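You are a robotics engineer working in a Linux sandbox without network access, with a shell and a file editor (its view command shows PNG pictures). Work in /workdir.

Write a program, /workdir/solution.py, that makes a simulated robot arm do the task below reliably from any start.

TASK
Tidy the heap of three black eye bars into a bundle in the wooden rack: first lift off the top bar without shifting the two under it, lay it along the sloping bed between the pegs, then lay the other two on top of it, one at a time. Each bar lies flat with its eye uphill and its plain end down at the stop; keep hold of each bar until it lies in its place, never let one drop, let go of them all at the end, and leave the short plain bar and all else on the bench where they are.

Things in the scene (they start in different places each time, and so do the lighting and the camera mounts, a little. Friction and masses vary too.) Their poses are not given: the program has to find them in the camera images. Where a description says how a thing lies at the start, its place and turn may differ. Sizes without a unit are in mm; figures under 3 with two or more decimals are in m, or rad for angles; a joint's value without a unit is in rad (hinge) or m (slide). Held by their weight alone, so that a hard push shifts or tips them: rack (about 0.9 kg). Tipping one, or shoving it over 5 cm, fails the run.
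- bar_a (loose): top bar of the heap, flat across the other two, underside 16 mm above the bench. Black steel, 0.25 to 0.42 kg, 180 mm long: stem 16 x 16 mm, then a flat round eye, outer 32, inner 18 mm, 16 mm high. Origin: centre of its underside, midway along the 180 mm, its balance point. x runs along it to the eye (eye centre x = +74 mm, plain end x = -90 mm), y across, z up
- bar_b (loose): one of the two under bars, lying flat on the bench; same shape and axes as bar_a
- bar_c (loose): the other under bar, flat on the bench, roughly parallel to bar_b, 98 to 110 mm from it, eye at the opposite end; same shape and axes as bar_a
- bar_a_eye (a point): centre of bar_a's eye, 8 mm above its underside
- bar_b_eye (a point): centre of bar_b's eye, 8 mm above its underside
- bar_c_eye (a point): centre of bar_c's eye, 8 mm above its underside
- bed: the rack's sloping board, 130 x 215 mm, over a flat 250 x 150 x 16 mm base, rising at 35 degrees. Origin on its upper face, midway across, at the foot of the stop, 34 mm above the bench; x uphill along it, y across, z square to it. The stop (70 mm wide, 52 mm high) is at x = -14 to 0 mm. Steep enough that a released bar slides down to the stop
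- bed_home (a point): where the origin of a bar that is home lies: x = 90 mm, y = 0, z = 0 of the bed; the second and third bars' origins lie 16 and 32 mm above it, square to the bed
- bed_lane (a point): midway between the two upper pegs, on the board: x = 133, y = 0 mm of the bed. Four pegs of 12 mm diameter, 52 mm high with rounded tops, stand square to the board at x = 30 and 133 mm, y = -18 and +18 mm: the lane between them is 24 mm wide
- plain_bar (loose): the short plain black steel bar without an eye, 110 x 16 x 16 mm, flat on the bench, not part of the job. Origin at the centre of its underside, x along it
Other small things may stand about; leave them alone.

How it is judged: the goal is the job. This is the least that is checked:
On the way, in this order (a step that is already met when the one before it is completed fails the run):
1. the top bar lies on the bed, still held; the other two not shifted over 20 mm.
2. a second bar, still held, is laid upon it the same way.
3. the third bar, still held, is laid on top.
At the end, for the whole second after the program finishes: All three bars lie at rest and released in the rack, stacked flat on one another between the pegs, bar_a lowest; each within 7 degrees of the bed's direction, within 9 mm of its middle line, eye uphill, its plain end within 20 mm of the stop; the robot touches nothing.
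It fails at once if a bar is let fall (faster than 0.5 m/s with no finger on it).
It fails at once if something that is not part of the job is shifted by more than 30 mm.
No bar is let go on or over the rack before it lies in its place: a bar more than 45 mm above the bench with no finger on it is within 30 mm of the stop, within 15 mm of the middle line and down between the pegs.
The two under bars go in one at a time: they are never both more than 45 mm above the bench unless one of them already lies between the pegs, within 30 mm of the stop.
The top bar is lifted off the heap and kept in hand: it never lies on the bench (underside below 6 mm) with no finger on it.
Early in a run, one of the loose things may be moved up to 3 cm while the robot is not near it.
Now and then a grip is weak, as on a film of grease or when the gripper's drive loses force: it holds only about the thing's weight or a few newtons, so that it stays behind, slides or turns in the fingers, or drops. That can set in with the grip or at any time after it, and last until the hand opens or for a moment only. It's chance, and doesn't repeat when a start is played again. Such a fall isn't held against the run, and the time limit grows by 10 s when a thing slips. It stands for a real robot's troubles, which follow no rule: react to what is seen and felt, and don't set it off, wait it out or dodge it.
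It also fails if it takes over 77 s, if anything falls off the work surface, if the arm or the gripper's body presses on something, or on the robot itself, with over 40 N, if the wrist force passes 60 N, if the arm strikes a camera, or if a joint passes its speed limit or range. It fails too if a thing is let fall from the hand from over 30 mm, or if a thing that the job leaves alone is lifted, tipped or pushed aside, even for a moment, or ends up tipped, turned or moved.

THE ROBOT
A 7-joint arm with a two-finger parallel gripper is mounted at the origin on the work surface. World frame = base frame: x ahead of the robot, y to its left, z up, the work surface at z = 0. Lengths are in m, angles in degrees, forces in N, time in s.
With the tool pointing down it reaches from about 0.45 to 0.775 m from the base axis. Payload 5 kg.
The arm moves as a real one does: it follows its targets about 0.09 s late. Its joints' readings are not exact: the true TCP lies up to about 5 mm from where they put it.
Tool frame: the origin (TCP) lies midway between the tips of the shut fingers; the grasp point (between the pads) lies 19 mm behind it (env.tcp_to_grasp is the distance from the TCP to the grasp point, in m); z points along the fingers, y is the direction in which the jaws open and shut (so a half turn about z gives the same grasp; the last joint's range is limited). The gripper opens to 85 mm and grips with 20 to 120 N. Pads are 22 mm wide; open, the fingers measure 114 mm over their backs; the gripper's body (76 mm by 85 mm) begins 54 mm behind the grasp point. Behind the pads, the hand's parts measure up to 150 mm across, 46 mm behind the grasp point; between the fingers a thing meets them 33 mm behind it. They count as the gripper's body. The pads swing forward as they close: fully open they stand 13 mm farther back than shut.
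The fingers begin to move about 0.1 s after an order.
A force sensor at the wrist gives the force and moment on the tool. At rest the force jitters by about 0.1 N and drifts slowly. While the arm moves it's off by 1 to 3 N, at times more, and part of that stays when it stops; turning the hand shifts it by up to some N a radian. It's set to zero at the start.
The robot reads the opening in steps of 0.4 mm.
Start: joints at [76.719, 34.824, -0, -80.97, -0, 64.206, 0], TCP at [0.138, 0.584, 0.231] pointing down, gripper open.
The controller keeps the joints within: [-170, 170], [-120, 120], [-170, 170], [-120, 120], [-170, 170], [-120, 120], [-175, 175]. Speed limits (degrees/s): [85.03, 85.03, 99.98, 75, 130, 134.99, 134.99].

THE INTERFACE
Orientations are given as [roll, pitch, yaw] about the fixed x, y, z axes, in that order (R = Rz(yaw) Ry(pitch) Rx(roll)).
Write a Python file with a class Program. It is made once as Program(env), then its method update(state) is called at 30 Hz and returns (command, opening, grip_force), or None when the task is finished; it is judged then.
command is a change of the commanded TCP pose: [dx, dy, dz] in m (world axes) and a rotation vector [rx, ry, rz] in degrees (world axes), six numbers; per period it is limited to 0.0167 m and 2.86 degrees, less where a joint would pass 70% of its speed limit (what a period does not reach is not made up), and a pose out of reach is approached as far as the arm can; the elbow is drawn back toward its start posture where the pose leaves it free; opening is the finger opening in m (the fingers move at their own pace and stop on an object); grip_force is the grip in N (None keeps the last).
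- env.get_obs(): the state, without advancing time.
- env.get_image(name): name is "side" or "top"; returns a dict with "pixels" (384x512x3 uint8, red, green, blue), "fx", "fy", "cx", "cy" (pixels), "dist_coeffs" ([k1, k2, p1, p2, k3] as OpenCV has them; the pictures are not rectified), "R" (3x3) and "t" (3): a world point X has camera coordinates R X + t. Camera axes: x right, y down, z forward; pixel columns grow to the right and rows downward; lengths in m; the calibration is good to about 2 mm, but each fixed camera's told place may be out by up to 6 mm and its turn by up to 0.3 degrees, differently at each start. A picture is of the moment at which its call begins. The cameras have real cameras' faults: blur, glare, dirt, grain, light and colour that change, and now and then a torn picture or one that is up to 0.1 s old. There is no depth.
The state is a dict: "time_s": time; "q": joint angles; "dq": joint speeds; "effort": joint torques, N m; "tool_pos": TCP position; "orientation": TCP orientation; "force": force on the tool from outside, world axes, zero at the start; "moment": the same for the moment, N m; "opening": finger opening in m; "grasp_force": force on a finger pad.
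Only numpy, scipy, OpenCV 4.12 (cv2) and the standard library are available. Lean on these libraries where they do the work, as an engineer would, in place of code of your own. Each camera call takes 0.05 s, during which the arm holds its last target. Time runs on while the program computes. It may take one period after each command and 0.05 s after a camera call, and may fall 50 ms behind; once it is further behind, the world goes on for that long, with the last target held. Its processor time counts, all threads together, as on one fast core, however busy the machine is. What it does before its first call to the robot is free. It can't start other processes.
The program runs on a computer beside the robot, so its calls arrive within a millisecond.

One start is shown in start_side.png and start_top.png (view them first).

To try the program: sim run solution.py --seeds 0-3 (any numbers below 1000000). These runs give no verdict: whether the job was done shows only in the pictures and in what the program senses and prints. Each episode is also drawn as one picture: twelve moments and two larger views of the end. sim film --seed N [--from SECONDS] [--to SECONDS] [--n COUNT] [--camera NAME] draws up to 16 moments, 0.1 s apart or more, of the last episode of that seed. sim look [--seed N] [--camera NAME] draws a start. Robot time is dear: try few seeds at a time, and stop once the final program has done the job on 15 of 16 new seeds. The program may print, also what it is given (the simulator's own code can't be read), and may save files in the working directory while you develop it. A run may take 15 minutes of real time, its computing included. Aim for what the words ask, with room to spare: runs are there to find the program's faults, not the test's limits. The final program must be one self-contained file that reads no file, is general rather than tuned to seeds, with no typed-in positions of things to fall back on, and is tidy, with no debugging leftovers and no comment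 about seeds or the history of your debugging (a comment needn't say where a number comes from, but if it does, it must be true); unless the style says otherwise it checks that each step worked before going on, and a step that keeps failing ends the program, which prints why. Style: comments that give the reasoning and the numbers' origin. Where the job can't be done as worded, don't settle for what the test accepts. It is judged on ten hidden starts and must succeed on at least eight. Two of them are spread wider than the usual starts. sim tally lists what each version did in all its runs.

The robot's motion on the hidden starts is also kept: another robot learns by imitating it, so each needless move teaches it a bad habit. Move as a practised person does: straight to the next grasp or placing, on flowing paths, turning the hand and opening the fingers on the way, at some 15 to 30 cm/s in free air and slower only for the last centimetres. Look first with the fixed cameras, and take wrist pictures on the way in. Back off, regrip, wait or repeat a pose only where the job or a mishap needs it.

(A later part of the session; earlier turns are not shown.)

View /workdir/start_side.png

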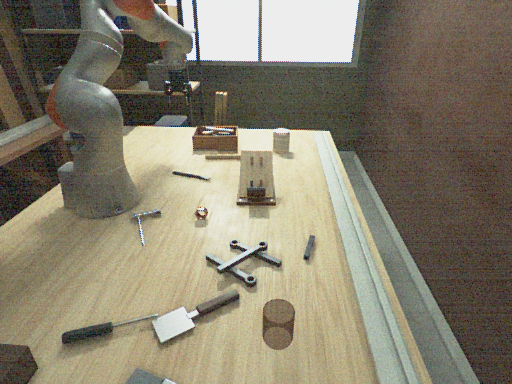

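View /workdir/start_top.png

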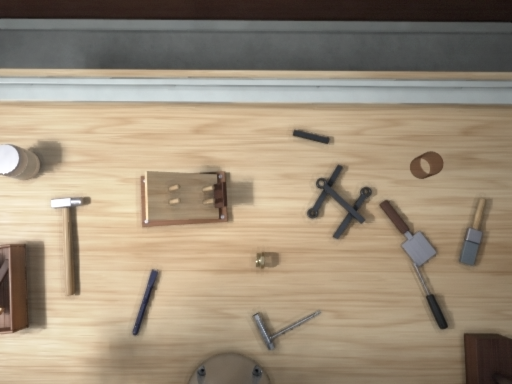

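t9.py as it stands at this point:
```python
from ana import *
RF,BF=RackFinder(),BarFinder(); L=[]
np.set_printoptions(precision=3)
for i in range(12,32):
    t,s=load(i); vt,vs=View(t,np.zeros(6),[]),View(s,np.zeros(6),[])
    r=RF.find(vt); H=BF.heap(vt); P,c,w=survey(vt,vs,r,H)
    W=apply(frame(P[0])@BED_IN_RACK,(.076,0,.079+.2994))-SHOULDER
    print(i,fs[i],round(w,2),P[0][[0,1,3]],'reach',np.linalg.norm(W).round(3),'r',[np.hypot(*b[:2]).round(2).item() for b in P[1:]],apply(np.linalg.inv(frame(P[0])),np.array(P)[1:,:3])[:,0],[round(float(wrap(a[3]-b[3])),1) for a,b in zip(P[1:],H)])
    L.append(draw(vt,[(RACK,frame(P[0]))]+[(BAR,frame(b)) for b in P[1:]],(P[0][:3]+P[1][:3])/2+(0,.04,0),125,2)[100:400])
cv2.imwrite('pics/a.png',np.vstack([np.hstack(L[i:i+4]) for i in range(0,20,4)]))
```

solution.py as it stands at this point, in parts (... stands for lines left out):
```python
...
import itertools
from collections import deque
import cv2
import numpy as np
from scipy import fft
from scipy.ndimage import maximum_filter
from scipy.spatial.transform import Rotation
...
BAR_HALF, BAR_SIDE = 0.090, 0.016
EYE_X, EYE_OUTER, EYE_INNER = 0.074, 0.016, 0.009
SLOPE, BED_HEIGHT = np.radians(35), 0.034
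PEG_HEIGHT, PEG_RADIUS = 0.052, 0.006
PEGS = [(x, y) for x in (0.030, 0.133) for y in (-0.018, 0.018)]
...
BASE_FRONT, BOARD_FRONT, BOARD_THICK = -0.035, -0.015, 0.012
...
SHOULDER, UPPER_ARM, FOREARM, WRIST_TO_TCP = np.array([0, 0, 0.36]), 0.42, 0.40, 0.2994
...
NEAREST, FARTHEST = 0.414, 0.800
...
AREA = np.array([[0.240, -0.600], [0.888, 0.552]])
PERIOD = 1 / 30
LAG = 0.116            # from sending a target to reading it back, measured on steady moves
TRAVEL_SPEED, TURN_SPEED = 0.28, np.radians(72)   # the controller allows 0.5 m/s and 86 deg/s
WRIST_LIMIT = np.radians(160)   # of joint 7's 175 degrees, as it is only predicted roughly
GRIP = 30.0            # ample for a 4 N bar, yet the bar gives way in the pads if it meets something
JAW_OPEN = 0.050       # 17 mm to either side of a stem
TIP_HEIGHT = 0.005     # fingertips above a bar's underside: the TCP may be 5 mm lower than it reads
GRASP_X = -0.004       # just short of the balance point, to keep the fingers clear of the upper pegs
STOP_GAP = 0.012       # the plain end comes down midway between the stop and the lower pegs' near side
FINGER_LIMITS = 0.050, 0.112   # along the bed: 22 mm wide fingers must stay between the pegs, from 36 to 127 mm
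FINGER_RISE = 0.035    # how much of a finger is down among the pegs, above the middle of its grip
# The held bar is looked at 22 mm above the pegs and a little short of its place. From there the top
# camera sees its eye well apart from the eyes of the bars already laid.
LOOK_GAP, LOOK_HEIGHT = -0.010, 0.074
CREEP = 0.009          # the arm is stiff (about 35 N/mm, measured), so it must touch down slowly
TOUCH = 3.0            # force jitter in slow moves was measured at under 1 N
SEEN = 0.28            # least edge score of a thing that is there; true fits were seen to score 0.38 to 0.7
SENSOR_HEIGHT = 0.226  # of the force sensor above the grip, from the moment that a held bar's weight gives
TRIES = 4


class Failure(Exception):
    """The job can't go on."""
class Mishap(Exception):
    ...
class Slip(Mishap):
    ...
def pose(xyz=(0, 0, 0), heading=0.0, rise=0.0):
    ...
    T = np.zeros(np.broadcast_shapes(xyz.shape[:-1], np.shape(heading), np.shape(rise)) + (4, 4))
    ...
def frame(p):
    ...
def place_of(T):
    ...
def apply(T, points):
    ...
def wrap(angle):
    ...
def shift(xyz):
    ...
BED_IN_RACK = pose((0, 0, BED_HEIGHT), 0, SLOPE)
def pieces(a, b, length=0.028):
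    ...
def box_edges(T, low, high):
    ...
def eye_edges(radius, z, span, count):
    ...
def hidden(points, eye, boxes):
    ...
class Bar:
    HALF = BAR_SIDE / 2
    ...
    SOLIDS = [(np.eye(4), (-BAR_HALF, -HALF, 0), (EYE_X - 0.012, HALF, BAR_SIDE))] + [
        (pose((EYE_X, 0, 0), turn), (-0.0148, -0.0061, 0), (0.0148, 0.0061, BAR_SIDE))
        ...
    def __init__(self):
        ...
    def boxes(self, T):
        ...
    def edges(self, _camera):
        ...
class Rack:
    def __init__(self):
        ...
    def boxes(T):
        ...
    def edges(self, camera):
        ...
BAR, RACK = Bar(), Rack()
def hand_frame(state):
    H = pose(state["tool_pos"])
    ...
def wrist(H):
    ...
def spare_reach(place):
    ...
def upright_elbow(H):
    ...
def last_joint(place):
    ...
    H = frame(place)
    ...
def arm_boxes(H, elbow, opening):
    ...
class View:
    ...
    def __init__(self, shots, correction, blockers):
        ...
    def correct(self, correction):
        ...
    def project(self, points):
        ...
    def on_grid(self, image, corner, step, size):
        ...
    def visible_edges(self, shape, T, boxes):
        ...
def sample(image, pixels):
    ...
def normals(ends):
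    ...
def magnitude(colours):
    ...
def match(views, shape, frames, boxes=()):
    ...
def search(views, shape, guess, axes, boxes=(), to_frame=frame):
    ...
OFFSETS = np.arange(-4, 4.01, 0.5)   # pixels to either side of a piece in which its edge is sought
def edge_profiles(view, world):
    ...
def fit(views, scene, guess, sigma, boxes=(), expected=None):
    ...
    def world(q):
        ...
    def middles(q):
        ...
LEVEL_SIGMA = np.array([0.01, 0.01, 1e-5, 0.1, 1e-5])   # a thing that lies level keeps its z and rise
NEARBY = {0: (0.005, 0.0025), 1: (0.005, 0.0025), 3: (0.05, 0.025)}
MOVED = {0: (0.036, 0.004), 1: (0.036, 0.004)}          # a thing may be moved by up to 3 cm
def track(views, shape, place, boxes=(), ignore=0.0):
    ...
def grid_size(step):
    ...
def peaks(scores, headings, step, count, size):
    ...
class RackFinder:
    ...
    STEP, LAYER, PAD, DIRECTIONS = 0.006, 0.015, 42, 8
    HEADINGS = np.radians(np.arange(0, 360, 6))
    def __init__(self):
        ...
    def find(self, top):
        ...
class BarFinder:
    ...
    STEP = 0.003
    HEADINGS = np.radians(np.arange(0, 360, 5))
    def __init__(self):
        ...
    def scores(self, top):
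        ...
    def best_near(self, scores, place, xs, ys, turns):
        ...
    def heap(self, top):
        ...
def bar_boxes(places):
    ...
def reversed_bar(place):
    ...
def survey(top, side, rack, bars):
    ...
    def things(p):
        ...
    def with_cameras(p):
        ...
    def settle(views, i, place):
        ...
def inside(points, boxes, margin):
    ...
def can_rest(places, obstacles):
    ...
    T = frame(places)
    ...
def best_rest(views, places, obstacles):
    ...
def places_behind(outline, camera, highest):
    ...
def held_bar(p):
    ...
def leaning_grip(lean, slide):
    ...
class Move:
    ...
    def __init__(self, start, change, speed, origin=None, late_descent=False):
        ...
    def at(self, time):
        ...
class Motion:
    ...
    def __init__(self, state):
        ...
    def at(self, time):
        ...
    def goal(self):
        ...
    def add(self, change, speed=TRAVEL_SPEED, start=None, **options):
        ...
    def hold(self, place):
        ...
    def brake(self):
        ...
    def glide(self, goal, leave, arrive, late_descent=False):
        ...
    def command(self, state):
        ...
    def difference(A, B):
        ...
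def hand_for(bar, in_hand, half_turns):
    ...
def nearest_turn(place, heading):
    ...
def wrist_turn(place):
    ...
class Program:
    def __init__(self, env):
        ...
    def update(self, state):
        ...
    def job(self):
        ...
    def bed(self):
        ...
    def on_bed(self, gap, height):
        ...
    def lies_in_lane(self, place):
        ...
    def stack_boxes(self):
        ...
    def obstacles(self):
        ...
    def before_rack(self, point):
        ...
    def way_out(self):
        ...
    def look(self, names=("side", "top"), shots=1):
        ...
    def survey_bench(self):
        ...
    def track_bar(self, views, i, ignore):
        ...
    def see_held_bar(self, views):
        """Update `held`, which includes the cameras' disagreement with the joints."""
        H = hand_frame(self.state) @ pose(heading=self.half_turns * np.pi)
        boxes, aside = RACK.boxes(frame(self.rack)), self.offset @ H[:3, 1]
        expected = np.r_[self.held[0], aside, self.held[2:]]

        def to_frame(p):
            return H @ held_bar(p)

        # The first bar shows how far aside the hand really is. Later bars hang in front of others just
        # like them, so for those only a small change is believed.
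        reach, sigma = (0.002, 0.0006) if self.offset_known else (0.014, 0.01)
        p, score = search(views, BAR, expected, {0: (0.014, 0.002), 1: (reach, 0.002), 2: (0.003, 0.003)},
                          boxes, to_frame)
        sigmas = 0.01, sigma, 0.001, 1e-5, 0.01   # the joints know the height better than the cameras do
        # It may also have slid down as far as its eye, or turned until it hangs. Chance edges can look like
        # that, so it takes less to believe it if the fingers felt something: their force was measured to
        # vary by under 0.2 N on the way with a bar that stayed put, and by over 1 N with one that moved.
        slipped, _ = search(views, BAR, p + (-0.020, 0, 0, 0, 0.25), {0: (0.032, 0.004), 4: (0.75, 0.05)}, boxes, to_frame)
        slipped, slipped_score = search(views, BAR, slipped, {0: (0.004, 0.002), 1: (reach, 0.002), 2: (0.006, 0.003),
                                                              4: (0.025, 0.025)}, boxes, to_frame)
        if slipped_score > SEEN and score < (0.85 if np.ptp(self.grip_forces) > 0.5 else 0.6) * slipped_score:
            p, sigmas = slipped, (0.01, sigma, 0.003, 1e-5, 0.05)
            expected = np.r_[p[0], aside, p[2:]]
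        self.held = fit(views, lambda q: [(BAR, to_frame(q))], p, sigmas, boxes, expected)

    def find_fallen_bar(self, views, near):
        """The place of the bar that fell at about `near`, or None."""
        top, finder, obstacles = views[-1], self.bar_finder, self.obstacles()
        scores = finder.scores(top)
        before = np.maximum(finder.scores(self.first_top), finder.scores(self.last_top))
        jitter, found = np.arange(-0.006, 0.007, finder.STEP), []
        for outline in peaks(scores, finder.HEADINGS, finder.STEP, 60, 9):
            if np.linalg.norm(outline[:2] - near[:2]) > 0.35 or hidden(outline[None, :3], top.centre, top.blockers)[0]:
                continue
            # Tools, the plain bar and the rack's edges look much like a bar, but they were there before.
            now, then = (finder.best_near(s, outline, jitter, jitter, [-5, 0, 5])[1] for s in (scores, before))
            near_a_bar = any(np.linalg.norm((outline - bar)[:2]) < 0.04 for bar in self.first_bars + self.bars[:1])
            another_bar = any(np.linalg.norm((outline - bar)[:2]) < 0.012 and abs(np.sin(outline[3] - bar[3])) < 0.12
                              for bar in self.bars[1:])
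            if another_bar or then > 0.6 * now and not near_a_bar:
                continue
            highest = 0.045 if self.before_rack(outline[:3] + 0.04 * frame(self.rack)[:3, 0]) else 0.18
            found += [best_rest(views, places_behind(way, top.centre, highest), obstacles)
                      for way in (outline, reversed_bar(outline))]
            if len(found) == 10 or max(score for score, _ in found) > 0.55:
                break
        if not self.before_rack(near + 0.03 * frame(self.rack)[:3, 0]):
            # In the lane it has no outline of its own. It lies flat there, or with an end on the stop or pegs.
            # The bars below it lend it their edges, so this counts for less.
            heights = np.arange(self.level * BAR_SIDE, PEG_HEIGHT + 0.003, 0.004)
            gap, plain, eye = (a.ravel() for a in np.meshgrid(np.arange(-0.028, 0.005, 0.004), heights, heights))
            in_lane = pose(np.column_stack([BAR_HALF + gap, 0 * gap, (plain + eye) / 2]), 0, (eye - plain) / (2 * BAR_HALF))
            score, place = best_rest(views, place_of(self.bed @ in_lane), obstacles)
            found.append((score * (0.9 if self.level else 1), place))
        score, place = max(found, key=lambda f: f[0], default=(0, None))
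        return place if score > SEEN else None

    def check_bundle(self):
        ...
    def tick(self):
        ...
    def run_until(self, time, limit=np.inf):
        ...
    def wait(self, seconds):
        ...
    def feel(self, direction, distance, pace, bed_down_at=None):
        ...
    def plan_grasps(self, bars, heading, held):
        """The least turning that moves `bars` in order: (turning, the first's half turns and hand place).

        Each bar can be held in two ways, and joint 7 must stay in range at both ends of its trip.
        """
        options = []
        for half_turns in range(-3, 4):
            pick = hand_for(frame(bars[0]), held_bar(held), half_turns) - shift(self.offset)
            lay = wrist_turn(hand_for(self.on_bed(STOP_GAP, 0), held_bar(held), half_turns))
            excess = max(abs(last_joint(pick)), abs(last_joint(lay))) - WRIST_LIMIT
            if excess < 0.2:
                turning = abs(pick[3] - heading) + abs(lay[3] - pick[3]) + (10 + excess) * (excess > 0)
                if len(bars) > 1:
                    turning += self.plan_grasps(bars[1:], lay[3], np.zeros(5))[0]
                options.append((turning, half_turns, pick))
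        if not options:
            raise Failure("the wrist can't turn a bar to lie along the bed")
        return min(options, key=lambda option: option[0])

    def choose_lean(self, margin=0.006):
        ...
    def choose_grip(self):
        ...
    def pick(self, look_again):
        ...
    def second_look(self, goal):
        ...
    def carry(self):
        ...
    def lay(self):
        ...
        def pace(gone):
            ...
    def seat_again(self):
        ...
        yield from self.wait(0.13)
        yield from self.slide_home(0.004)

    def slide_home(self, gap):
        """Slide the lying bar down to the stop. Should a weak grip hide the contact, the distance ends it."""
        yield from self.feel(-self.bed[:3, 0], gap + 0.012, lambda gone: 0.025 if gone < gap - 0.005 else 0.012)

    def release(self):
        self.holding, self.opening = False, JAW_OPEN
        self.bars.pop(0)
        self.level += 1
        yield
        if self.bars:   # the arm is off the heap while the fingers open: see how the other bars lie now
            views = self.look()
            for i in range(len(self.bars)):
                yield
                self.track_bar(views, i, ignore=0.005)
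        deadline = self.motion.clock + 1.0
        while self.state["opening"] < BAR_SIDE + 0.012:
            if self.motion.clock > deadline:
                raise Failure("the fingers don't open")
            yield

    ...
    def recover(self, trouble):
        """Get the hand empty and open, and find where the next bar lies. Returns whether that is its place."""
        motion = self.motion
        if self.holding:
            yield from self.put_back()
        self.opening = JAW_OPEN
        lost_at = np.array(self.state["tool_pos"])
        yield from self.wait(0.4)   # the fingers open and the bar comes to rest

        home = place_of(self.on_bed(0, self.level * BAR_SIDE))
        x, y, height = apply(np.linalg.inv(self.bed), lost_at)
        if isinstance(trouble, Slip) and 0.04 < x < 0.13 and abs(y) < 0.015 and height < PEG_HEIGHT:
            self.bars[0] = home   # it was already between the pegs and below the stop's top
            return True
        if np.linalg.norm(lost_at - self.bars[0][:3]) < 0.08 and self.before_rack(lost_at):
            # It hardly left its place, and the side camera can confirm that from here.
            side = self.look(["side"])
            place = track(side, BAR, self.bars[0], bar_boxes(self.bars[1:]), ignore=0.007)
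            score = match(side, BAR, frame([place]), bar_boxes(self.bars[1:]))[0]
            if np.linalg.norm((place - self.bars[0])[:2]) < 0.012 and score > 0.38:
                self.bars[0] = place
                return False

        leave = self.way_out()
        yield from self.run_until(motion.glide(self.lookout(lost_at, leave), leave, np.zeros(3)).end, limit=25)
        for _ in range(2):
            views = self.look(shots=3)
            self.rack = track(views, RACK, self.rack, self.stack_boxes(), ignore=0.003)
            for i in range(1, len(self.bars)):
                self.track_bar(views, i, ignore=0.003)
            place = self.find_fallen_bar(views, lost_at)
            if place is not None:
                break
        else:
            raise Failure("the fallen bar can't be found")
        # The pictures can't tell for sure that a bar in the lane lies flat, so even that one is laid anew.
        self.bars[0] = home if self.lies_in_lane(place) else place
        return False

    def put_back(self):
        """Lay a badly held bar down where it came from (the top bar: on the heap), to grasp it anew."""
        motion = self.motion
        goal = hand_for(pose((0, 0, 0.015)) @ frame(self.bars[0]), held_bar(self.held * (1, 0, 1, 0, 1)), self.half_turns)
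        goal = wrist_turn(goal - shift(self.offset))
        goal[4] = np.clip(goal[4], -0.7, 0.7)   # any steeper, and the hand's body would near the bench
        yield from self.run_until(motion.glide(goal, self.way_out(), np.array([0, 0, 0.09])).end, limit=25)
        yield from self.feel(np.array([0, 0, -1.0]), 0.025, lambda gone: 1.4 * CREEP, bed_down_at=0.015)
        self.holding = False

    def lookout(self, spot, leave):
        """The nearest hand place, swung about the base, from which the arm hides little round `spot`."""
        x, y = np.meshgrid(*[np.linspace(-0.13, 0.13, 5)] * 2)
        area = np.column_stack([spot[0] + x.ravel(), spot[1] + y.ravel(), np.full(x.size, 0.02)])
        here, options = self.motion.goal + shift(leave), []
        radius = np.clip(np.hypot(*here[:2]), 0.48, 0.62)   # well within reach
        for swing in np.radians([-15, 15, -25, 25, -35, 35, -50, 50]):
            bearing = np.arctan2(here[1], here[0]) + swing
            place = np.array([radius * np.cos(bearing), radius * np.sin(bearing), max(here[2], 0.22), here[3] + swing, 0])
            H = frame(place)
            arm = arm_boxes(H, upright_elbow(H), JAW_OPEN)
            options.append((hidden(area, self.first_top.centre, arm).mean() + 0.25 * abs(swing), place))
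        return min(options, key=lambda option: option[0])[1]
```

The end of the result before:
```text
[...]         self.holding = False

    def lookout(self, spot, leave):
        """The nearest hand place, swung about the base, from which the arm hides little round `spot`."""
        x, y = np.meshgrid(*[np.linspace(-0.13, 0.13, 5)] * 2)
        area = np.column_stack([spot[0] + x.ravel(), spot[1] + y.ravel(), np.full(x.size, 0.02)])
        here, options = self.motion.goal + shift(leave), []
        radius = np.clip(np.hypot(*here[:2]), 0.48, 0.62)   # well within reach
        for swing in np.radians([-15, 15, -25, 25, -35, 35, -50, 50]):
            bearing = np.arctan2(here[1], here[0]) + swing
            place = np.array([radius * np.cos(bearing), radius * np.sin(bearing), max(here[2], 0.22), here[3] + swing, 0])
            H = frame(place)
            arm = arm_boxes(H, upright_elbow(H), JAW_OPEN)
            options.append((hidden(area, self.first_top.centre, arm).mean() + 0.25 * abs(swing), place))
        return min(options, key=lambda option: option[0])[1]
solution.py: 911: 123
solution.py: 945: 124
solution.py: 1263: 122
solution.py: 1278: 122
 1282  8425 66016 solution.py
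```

```bash
cd /workdir; grep -nE '^(class|def) |^# ---' solution.py | awk -F: '{printf "%s:%s | ",$1,substr($2,1,28)}'; echo; sed -n '/^def track/,/^def leaning_grip/p' solution.py | grep -c ''; sed -n '/^class Move/,/^class Program/p' solution.py
```

```text
61:class Failure(Exception) | 65:class Mishap(Exception) | 69:class Slip(Mishap) | 73:# -------------------------- | 75:def pose(xyz=(0, 0, 0), head | 87:def frame(p) | 93:def place_of(T) | 98:def apply(T, points) | 102:def wrap(angle) | 106:def shift(xyz) | 114:# -------------------------- | 117:def pieces(a, b, length=0.02 | 123:def box_edges(T, low, high) | 129:def eye_edges(radius, z, spa | 137:def hidden(points, eye, boxe | 148:class Bar | 171:class Rack | 197:# -------------------------- | 200:def hand_frame(state) | 206:def wrist(H) | 210:def spare_reach(place) | 216:def upright_elbow(H) | 225:def last_joint(place) | 233:def arm_boxes(H, elbow, open | 246:# -------------------------- | 248:class View | 295:def sample(image, pixels) | 301:def normals(ends) | 306:def magnitude(colours) | 310:def match(views, shape, fram | 332:def search(views, shape, gue | 344:def edge_profiles(view, worl | 355:def fit(views, scene, guess, | 401:def track(views, shape, plac | 414:def grid_size(step) | 418:def peaks(scores, headings,  | 427:class RackFinder | 470:class BarFinder | 530:def bar_boxes(places) | 534:def reversed_bar(place) | 538:def survey(top, side, rack,  | 580:def inside(points, boxes, ma | 591:def can_rest(places, obstacl | 603:def best_rest(views, places, | 616:def places_behind(outline, c | 628:def held_bar(p) | 638:def leaning_grip(lean, slide | 646:# -------------------------- | 648:class Move | 682:class Motion | 755:def hand_for(bar, in_hand, h | 761:def nearest_turn(place, head | 766:def wrist_turn(place) | 771:# -------------------------- | 773:class Program | 
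238
class Move:
    """A change of hand place with a cosine ramp at each end. Given `origin`, it swings round the base."""

    def __init__(self, start, change, speed, origin=None, late_descent=False):
        self.start, self.change, self.late_descent = start, change, late_descent
        length, turn, self.spot = np.linalg.norm(change[:3]), np.linalg.norm(change[3:]), None
        if origin is not None:
            # A straight line would cut inside the arm's 0.45 m reach; a spiral keeps its distance.
            self.spot = complex(*origin[:2])
            self.spiral = np.log(1 + complex(*change[:2]) / self.spot)
            length = np.hypot(abs(self.spiral * (self.spot + complex(*change[:2]) / 2)), change[2])
            length = max(length, abs(self.spiral * self.spot))
            turn = max(turn, 0.85 * abs(change[3] - self.spiral.imag))   # joint 7 also undoes the swing
        cruise = max(length / speed, turn / TURN_SPEED, 0.2)
        self.ramp = min(0.45, cruise)
        self.duration = cruise + self.ramp
        self.end = start + self.duration

    def at(self, time):
        elapsed = min(max(time - self.start, 0), self.duration)
        edge = min(elapsed, self.duration - elapsed)
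        ramped = min(edge, self.ramp)
        covered = (ramped - self.ramp / np.pi * np.sin(np.pi * ramped / self.ramp)) / 2 + edge - ramped
        share = covered / (self.duration - self.ramp)
        share = share if elapsed < self.duration / 2 else 1 - share
        done = share * self.change
        if self.spot is not None:
            swung = self.spot * (np.exp(share * self.spiral) - 1)
            done[:2] = swung.real, swung.imag
        if self.late_descent and self.change[2] < 0:
            done[2] *= share ** 2
        return done


class Motion:
    """The planned path of the hand, turned into commands period by period."""

    def __init__(self, state):
        self.base = place_of(hand_frame(state))
        self.sent = self.base.copy()
        self.moves, self.clock = [], 0.0
        self.history = deque([np.r_[state["time_s"] - PERIOD, self.sent]], 24)

    def at(self, time):
        return self.base + sum(move.at(time) for move in self.moves)

    @property
    def goal(self):
        return self.at(np.inf)

    def add(self, change, speed=TRAVEL_SPEED, start=None, **options):
        self.moves.append(Move(self.clock if start is None else start, change, speed, **options))
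        return self.moves[-1]

    def hold(self, place):
        """Drop the plan and stay at `place`."""
        self.base, self.moves = np.array(place), []

    def brake(self):
        """Drop the plan and roll out to a stop within 0.2 s."""
        velocity = (self.at(self.clock) - self.at(self.clock - PERIOD)) / PERIOD
        self.hold(self.sent - velocity * 0.1)
        self.add(velocity * 0.2, np.inf, self.clock - 0.2)

    def glide(self, goal, leave, arrive, late_descent=False):
        """Leave along one vector, cross over and come in from another, with the corners rounded off.

        Returns the last move.
        """
        origin, start = self.goal + shift(leave), self.clock
        if np.any(leave):
            start += 0.45 * self.add(shift(leave), 0.2).duration
        across = self.add(goal + shift(arrive) - origin, start=start, origin=origin, late_descent=late_descent)
        if not np.any(arrive):
            return across
        return self.add(-shift(arrive), 0.15, across.end - 0.5 * Move(0, shift(arrive), 0.15).duration)

    def command(self, state):
        now = state["time_s"]
        self.history.append(np.r_[now - PERIOD + 1e-4, self.sent])   # a target is held during camera calls
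        log = np.array(self.history)
        due, earlier = (np.array([np.interp(now - lag, log[:, 0], column) for column in log[:, 1:].T])
                        for lag in (LAG, LAG + 0.1))
        self.clock += PERIOD
        place = self.at(self.clock)
        # A tilted hand that turns can swing the wrist too near the shoulder on the way: give way outwards.
        reach = wrist(frame(place)) - SHOULDER
        place[:2] += max(NEAREST - 0.002 - np.linalg.norm(reach), 0) * reach[:2] / np.linalg.norm(reach[:2])
        command = self.difference(frame(place), frame(self.sent))
        # The controller drops what a joint can't do in a period, so feed a shortfall back in. The dead
        # band covers sag under contact and the roughness of the lag model, which grows with speed.
        shortfall = self.difference(frame(due), hand_frame(state))
        pace = np.abs(self.sent - earlier)
        for part, band in ((slice(0, 3), 0.0008 + 0.1 * np.linalg.norm(pace[:3])),
                           (slice(3, 6), 0.003 + 0.1 * np.linalg.norm(pace[3:]))):
            size = np.linalg.norm(shortfall[part])
            if size > band:
                command[part] += 0.12 * (1 - band / size) * shortfall[part]
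        self.sent = place
        self.history.append(np.r_[now, place])
        return np.r_[command[:3], np.degrees(command[3:])]

    @staticmethod
    def difference(A, B):
        return np.r_[A[:3, 3] - B[:3, 3], Rotation.from_matrix(A[:3, :3] @ B[:3, :3].T).as_rotvec()]


def hand_for(bar, in_hand, half_turns):
    """The hand place that puts a bar held at `in_hand` at the frame `bar`, after so many half turns."""
    place = place_of(bar @ np.linalg.inv(in_hand))
    return place * (1, 1, 1, 1, (-1) ** half_turns) + (0, 0, 0, half_turns * np.pi, 0)


def nearest_turn(place, heading):
    """`place` with whole turns added, to be nearest to `heading`."""
    return np.r_[place[:3], heading + wrap(place[3] - heading), place[4]]


def wrist_turn(place):
    """`place` with the whole turns that bring joint 7 nearest to its middle."""
    return place + (0, 0, 0, 2 * np.pi * np.round(last_joint(place) / (2 * np.pi)), 0)


# ---------------------------------------------------------------- the job

class Program:
```

```bash
cd /workdir; python3 - <<'E'
s=open('solution.py').read()
def rep(a,b):
    global s
    assert s.count(a)==1,(a,s.count(a)); s=s.replace(a,b)
rep("true fits were seen to score 0.38 to 0.7","true fits score about 0.35 to 0.7")
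rep("{0: (0.032, 0.004), 4: (0.75, 0.05)}, boxes, to_frame)","{0: (0.032, 0.004), 4: (0.75, 0.05)},\n                            boxes, to_frame)")
rep("""            in_lane = pose(np.column_stack([BAR_HALF + gap, 0 * gap, (plain + eye) / 2]), 0, (eye - plain) / (2 * BAR_HALF))
""","""            centres = np.column_stack([BAR_HALF + gap, 0 * gap, (plain + eye) / 2])
            in_lane = pose(centres, 0, (eye - plain) / (2 * BAR_HALF))
""")
rep("""        goal = hand_for(pose((0, 0, 0.015)) @ frame(self.bars[0]), held_bar(self.held * (1, 0, 1, 0, 1)), self.half_turns)
""","""        above = frame(self.bars[0] + shift((0, 0, 0.015)))
        goal = hand_for(above, held_bar(self.held * (1, 0, 1, 0, 1)), self.half_turns)   # `offset` covers the side
""")
rep("""            place = np.array([radius * np.cos(bearing), radius * np.sin(bearing), max(here[2], 0.22), here[3] + swing, 0])
""","""            place = np.r_[radius * np.cos(bearing), radius * np.sin(bearing), max(here[2], 0.22), here[3] + swing, 0]
""")
rep("""            if excess < 0.2:
""","""            if excess < 0.2:   # eat into the joint's margin only as a last resort
""")
rep("""        if np.linalg.norm((place - self.bars[0])[:2])""","""        if np.linalg.norm((place - self.bars[0])[:2])""")
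rep("""    def release(self):
""","""    def release(self):
        \"\"\"Open the fingers; the hand may leave once they are 6 mm off either side of the bar.\"\"\"
""")
open('solution.py','w').write(s)
E
cat > ends.py <<'E'
import sys,glob,cv2,numpy as np,os
L=[]
for s in sys.argv[1:]:
    im=cv2.imread(max(glob.glob(f'pics/film_*_{s}.png'),key=os.path.getmtime))[675:]
    a=np.hstack([cv2.resize(im[130:350,70:400],None,fx=1.5,fy=1.5),cv2.resize(im[110:330,810:1020],None,fx=1.5,fy=1.5)])
    L.append(cv2.putText(a,s,(5,20),0,.7,(0,255,255),2))
L+=[L[0]*0]*(len(L)%2)
cv2.imwrite('pics/a.png',np.vstack([np.hstack(L[i:i+2]) for i in range(0,len(L),2)]))
E
sim run solution.py --seeds 100-103 | grep -v drawn; sim run solution.py --seeds 104-107 | grep -v drawn; python3 ends.py 100 101 102 103 104 105 106 107
```

View /workdir/pics/a.png

```text
seed 100: ran (37.0 s, 3.03 s of it while the program computed)
  peaks (forces smoothed over 0.04 s; joint_speed as a share of its limit): {'wrist_N': 15.73, 'joint_speed': 0.7}
  printed:
    All three bars lie in the rack.
seed 101: ran (34.63 s, 3.14 s of it while the program computed)
  peaks (forces smoothed over 0.04 s; joint_speed as a share of its limit): {'wrist_N': 12.15, 'joint_speed': 0.63}
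  printed:
    All three bars lie in the rack.
seed 102: ran (33.48 s, 0.5 s of it while the program computed)
  peaks (forces smoothed over 0.04 s; joint_speed as a share of its limit): {'wrist_N': 11.44, 'joint_speed': 0.57}
  printed:
    All three bars lie in the rack.
seed 103: ran (32.37 s, 0.55 s of it while the program computed)
  peaks (forces smoothed over 0.04 s; joint_speed as a share of its limit): {'wrist_N': 15.07, 'joint_speed': 0.66}
  printed:
    All three bars lie in the rack.
4 run
seed 104: ran (31.87 s, 1.42 s of it while the program computed)
  peaks (forces smoothed over 0.04 s; joint_speed as a share of its limit): {'wrist_N': 14.96, 'joint_speed': 0.7}
  printed:
    All three bars lie in the rack.
seed 105: ran (32.51 s, 0.49 s of it while the program computed)
  peaks (forces smoothed over 0.04 s; joint_speed as a share of its limit): {'wrist_N': 11.44, 'joint_speed': 0.57}
  printed:
    All three bars lie in the rack.
seed 106: ran (33.63 s, 1.42 s of it while the program computed)
  peaks (forces smoothed over 0.04 s; joint_speed as a share of its limit): {'wrist_N': 12.39, 'joint_speed': 0.63}
  printed:
    All three bars lie in the rack.
seed 107: ran (33.32 s, 0.51 s of it while the program computed)
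  peaks (forces smoothed over 0.04 s; joint_speed as a share of its limit): {'wrist_N': 13.47, 'joint_speed': 0.66}
  printed:
    All three bars lie in the rack.
4 run
```

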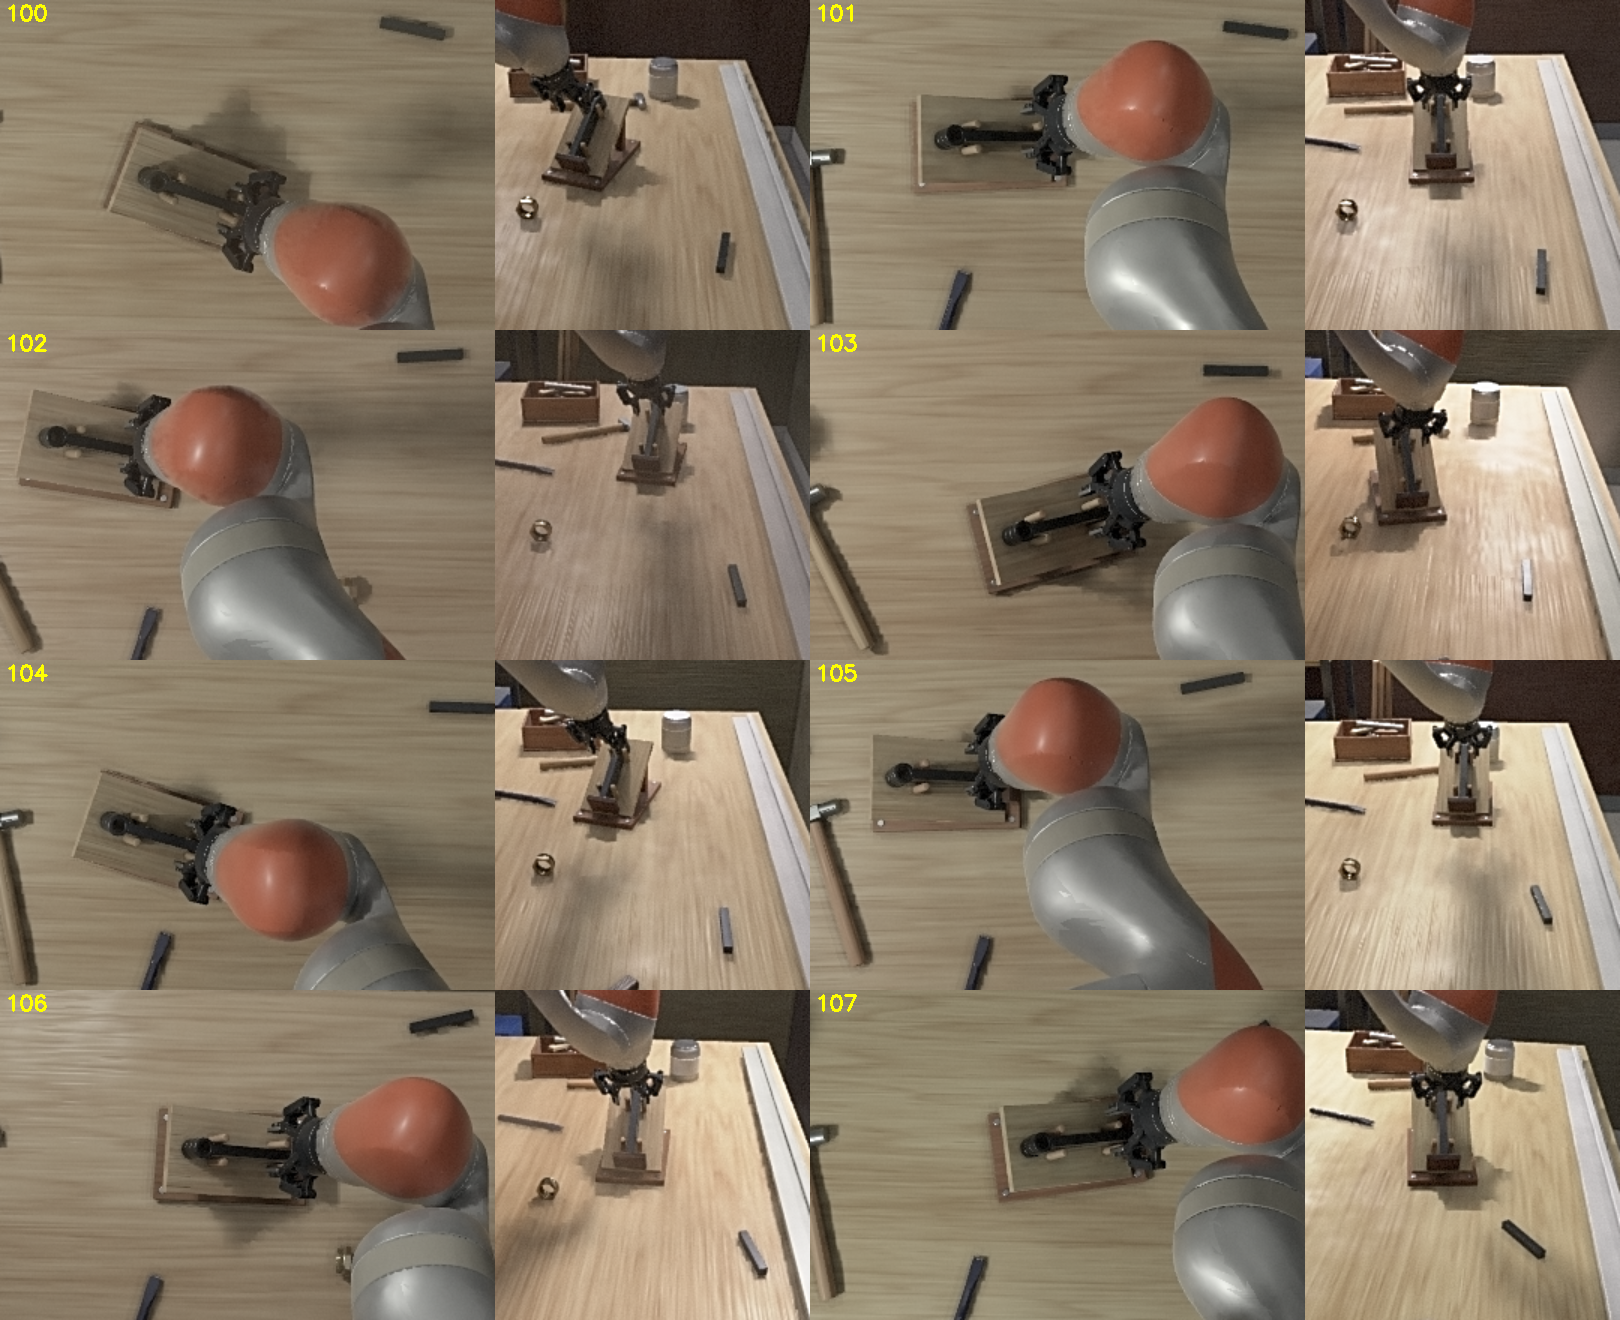

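```bash
cd /workdir; sim run solution.py --seeds 108-111 | grep -v drawn; sim run solution.py --seeds 112-115 | grep -v drawn; python3 ends.py 108 109 110 111 112 113 114 115; sim tally
```

View /workdir/pics/a.png

```text
seed 108: ran (33.53 s, 0.58 s of it while the program computed)
  peaks (forces smoothed over 0.04 s; joint_speed as a share of its limit): {'wrist_N': 20.28, 'joint_speed': 0.61}
  printed:
    All three bars lie in the rack.
seed 109: ran (32.99 s, 0.51 s of it while the program computed)
  peaks (forces smoothed over 0.04 s; joint_speed as a share of its limit): {'wrist_N': 23.11, 'joint_speed': 0.62}
  printed:
    All three bars lie in the rack.
seed 110: ran (33.89 s, 0.56 s of it while the program computed)
  peaks (forces smoothed over 0.04 s; joint_speed as a share of its limit): {'wrist_N': 13.35, 'joint_speed': 0.57}
  printed:
    Bar 3: it slipped from the fingers
    All three bars lie in the rack.
seed 111: ran (40.25 s, 0.53 s of it while the program computed)
  peaks (forces smoothed over 0.04 s; joint_speed as a share of its limit): {'wrist_N': 18.56, 'joint_speed': 0.66}
  printed:
    Bar 1: it stopped +22 mm from where it should lie
    All three bars lie in the rack.
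4 run
seed 112: ran (36.32 s, 0.55 s of it while the program computed)
  peaks (forces smoothed over 0.04 s; joint_speed as a share of its limit): {'wrist_N': 19.03, 'joint_speed': 0.7}
  printed:
    Bar 2: it slipped from the fingers
    Bar 3: it slipped from the fingers
    All three bars lie in the rack.
seed 113: ran (32.17 s, 0.59 s of it while the program computed)
  peaks (forces smoothed over 0.04 s; joint_speed as a share of its limit): {'wrist_N': 14.01, 'joint_speed': 0.61}
  printed:
    All three bars lie in the rack.
seed 114: ran (31.19 s, 0.54 s of it while the program computed)
  peaks (forces smoothed over 0.04 s; joint_speed as a share of its limit): {'wrist_N': 13.24, 'joint_speed': 0.64}
  printed:
    All three bars lie in the rack.
seed 115: ran (32.77 s, 0.45 s of it while the program computed)
  peaks (forces smoothed over 0.04 s; joint_speed as a share of its limit): {'wrist_N': 18.73, 'joint_speed': 0.68}
  printed:
    All three bars lie in the rack.
4 run
versions 1-1: 32 runs
version 2, tm.py: 1 runs, on seeds 0; peak wrist force 0 N, highest fall 0 mm, largest shift of a thing to be left alone 0 mm
version 3, try0.py: 2 runs, on seeds 2,4; peak wrist force 26 N, highest fall 15 mm, largest shift of a thing to be left alone 0 mm
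version 4, trial.py: 3 runs, on seeds 2-4; peak wrist force 13 N, highest fall 0 mm, largest shift of a thing to be left alone 0 mm
version 5, trial.py: 4 runs, on seeds 5-8; peak wrist force 17 N, highest fall 0 mm, largest shift of a thing to be left alone 0 mm
version 6, trial.py: 3 runs, on seeds 9-11; peak wrist force 20 N, highest fall 64 mm, largest shift of a thing to be left alone 0 mm
version 7, reach.py: 1 runs, on seeds 0; peak wrist force 4 N, highest fall 0 mm, largest shift of a thing to be left alone 0 mm
version 8, trial.py: 3 runs, on seeds 27-28,32; peak wrist force 26 N, highest fall 20 mm, largest shift of a thing to be left alone 0 mm
version 9, trial.py: 3 runs, on seeds 23-24,27; peak wrist force 16 N, highest fall 16 mm, largest shift of a thing to be left alone 0 mm
version 10, trial.py: 1 runs, on seeds 29; peak wrist force 21 N, highest fall 2 mm, largest shift of a thing to be left alone 0 mm
version 11, trial.py: 1 runs, on seeds 31; peak wrist force 26 N, highest fall 0 mm, largest shift of a thing to be left alone 0 mm
version 12, trial.py: 1 runs, on seeds 31; peak wrist force 19 N, highest fall 0 mm, largest shift of a thing to be left alone 0 mm
version 13, solution.py as it stands: 16 runs, on seeds 100-115; peak wrist force 23 N, highest fall 1 mm, largest shift of a thing to be left alone 0 mm
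```

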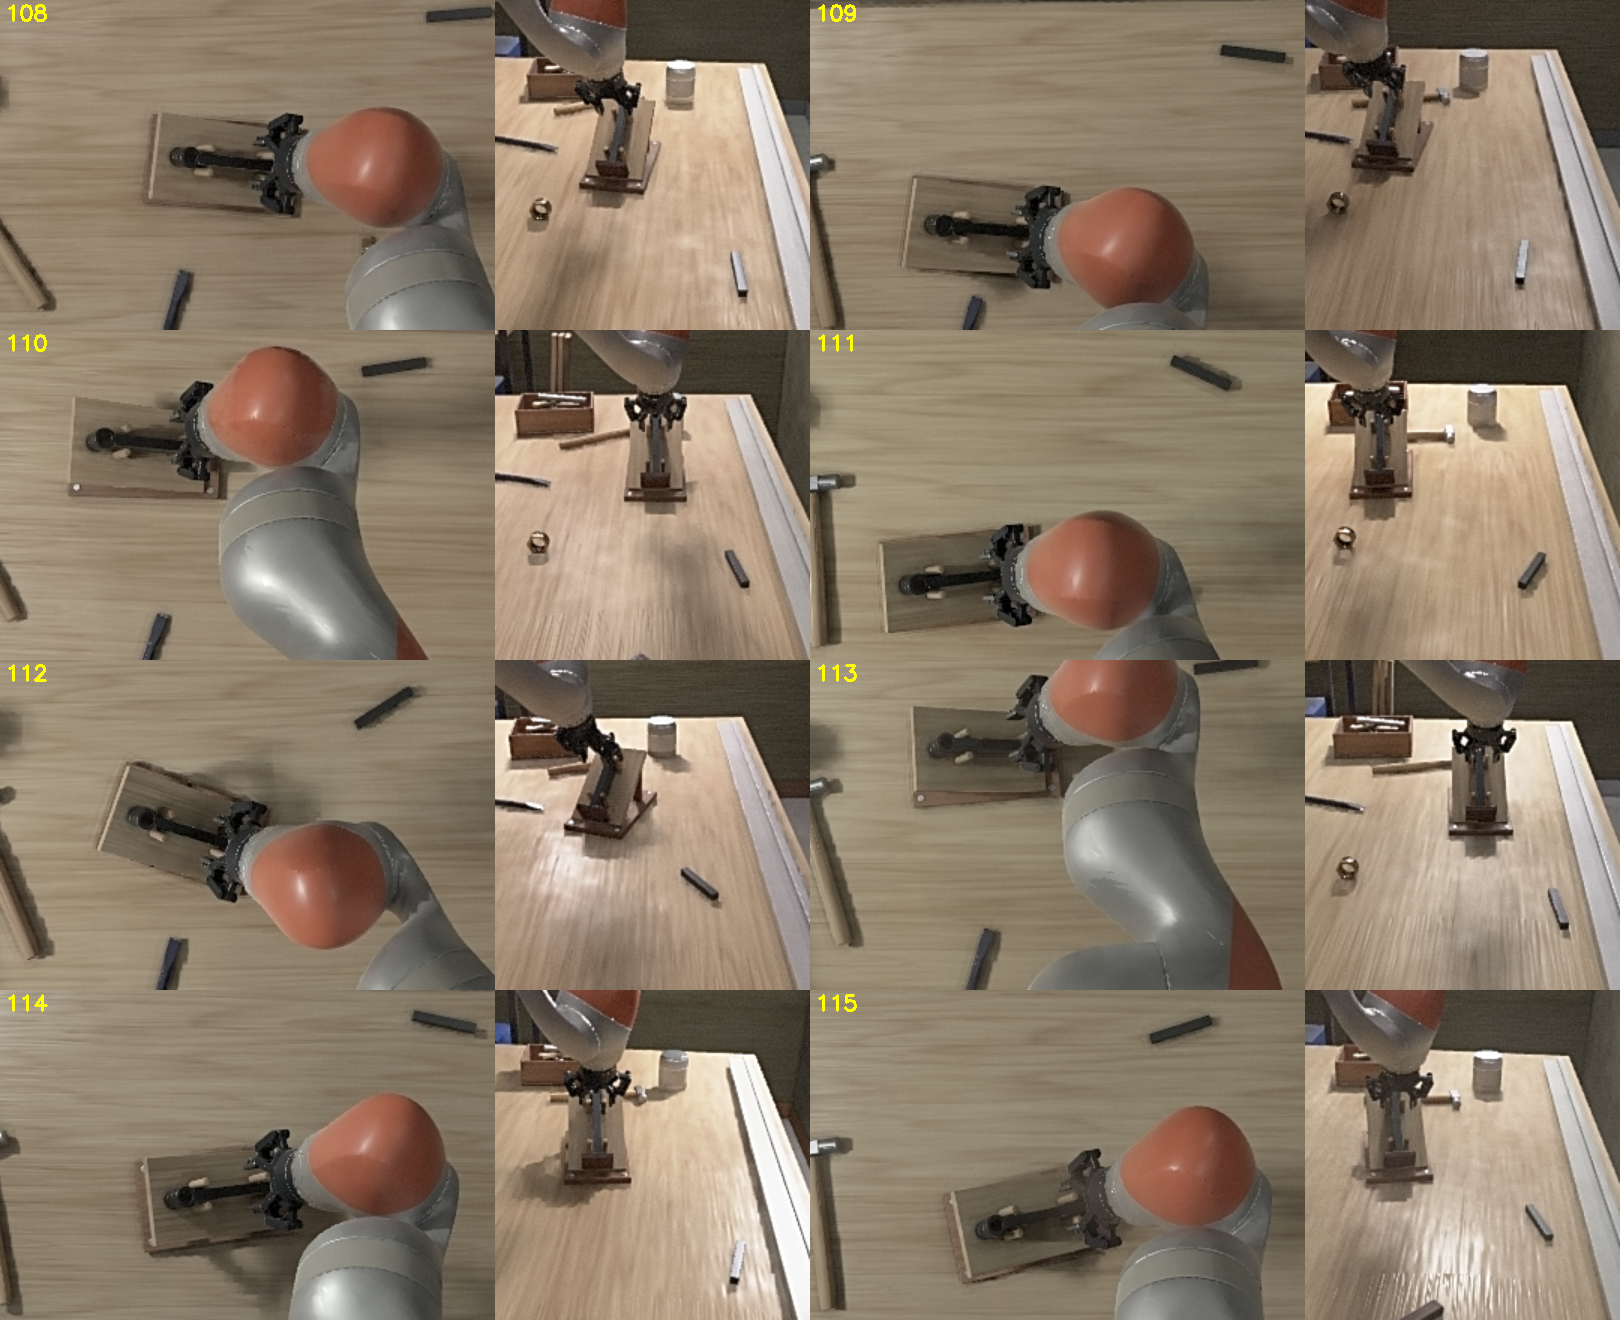

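```bash
cd /workdir; a=$(sim film --seed 111 --from 6 --to 19 --n 16 --camera side | awk '{print $NF}'); cp $a pics/m1.png; b=$(sim film --seed 112 --from 13 --to 35 --n 16 --camera side| awk '{print $NF}'); cp $b pics/m2.png; c=$(sim film --seed 110 --from 24 --to 33 --n 16 --camera side| awk '{print $NF}'); cp $c pics/m3.png
```

View /workdir/pics/m1.png

View /workdir/pics/m2.png

View /workdir/pics/m3.png

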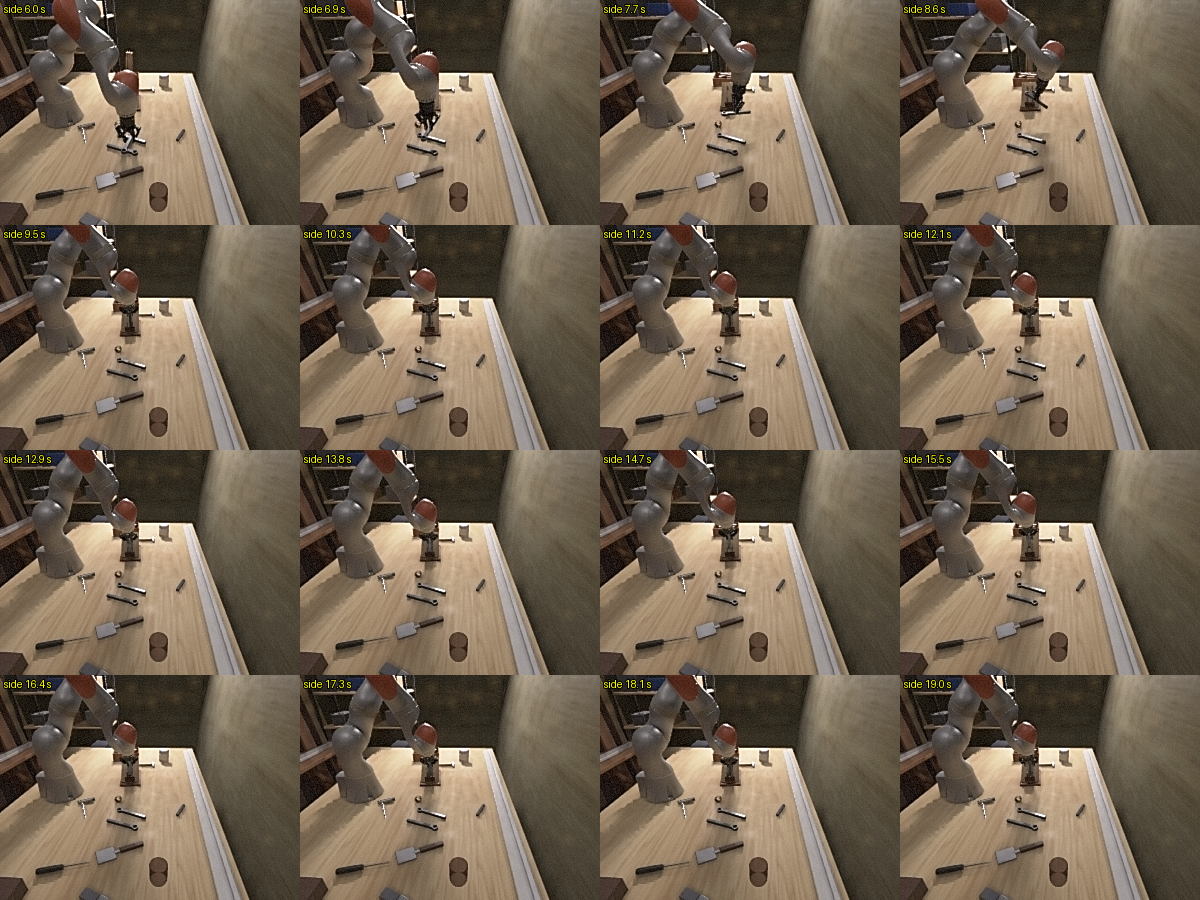

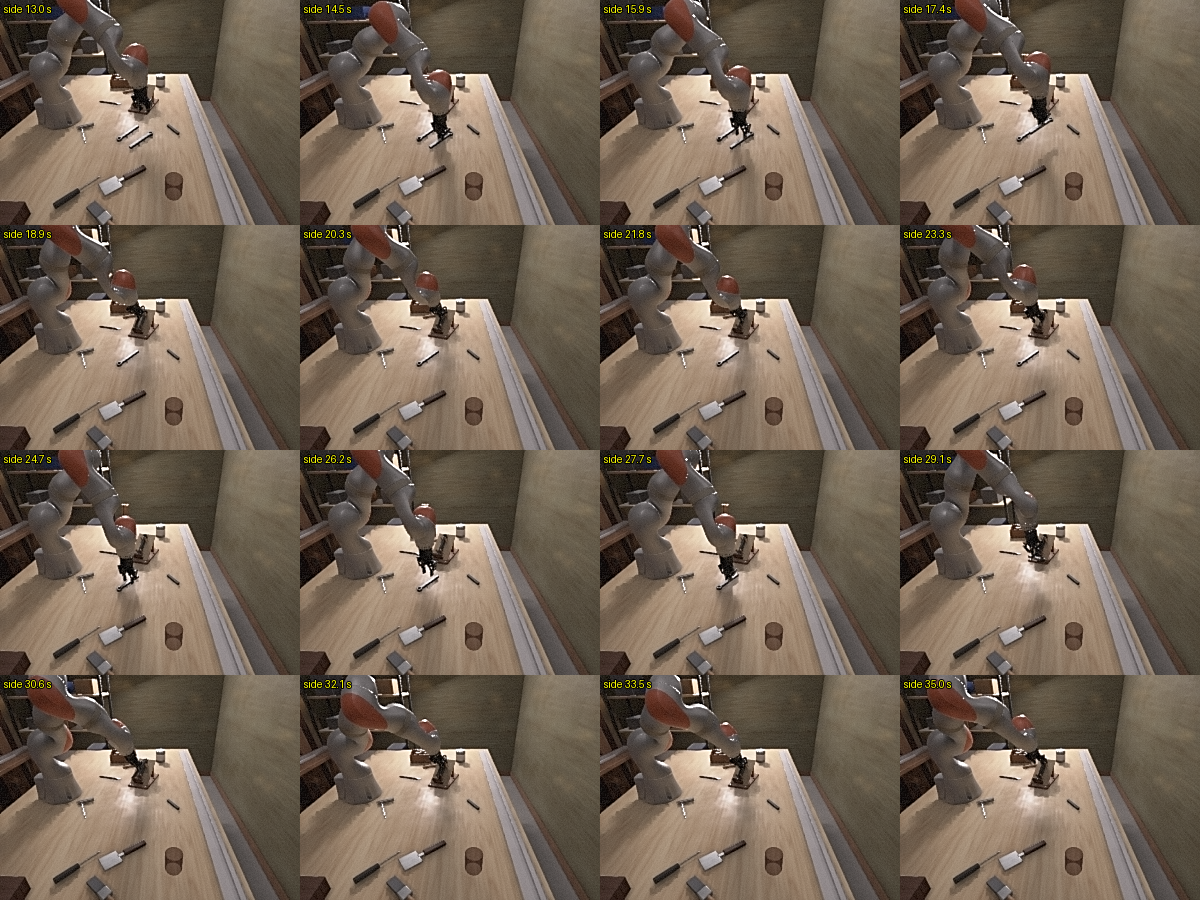

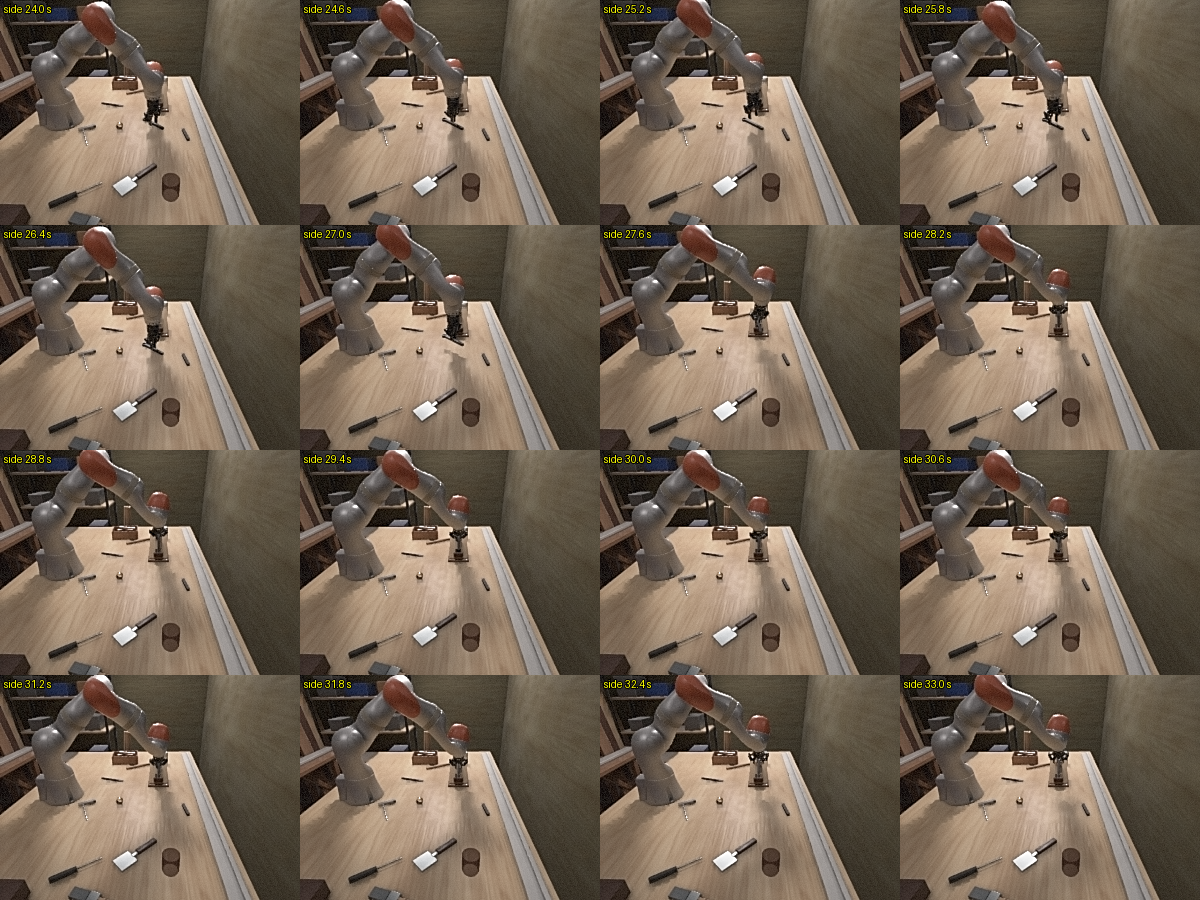

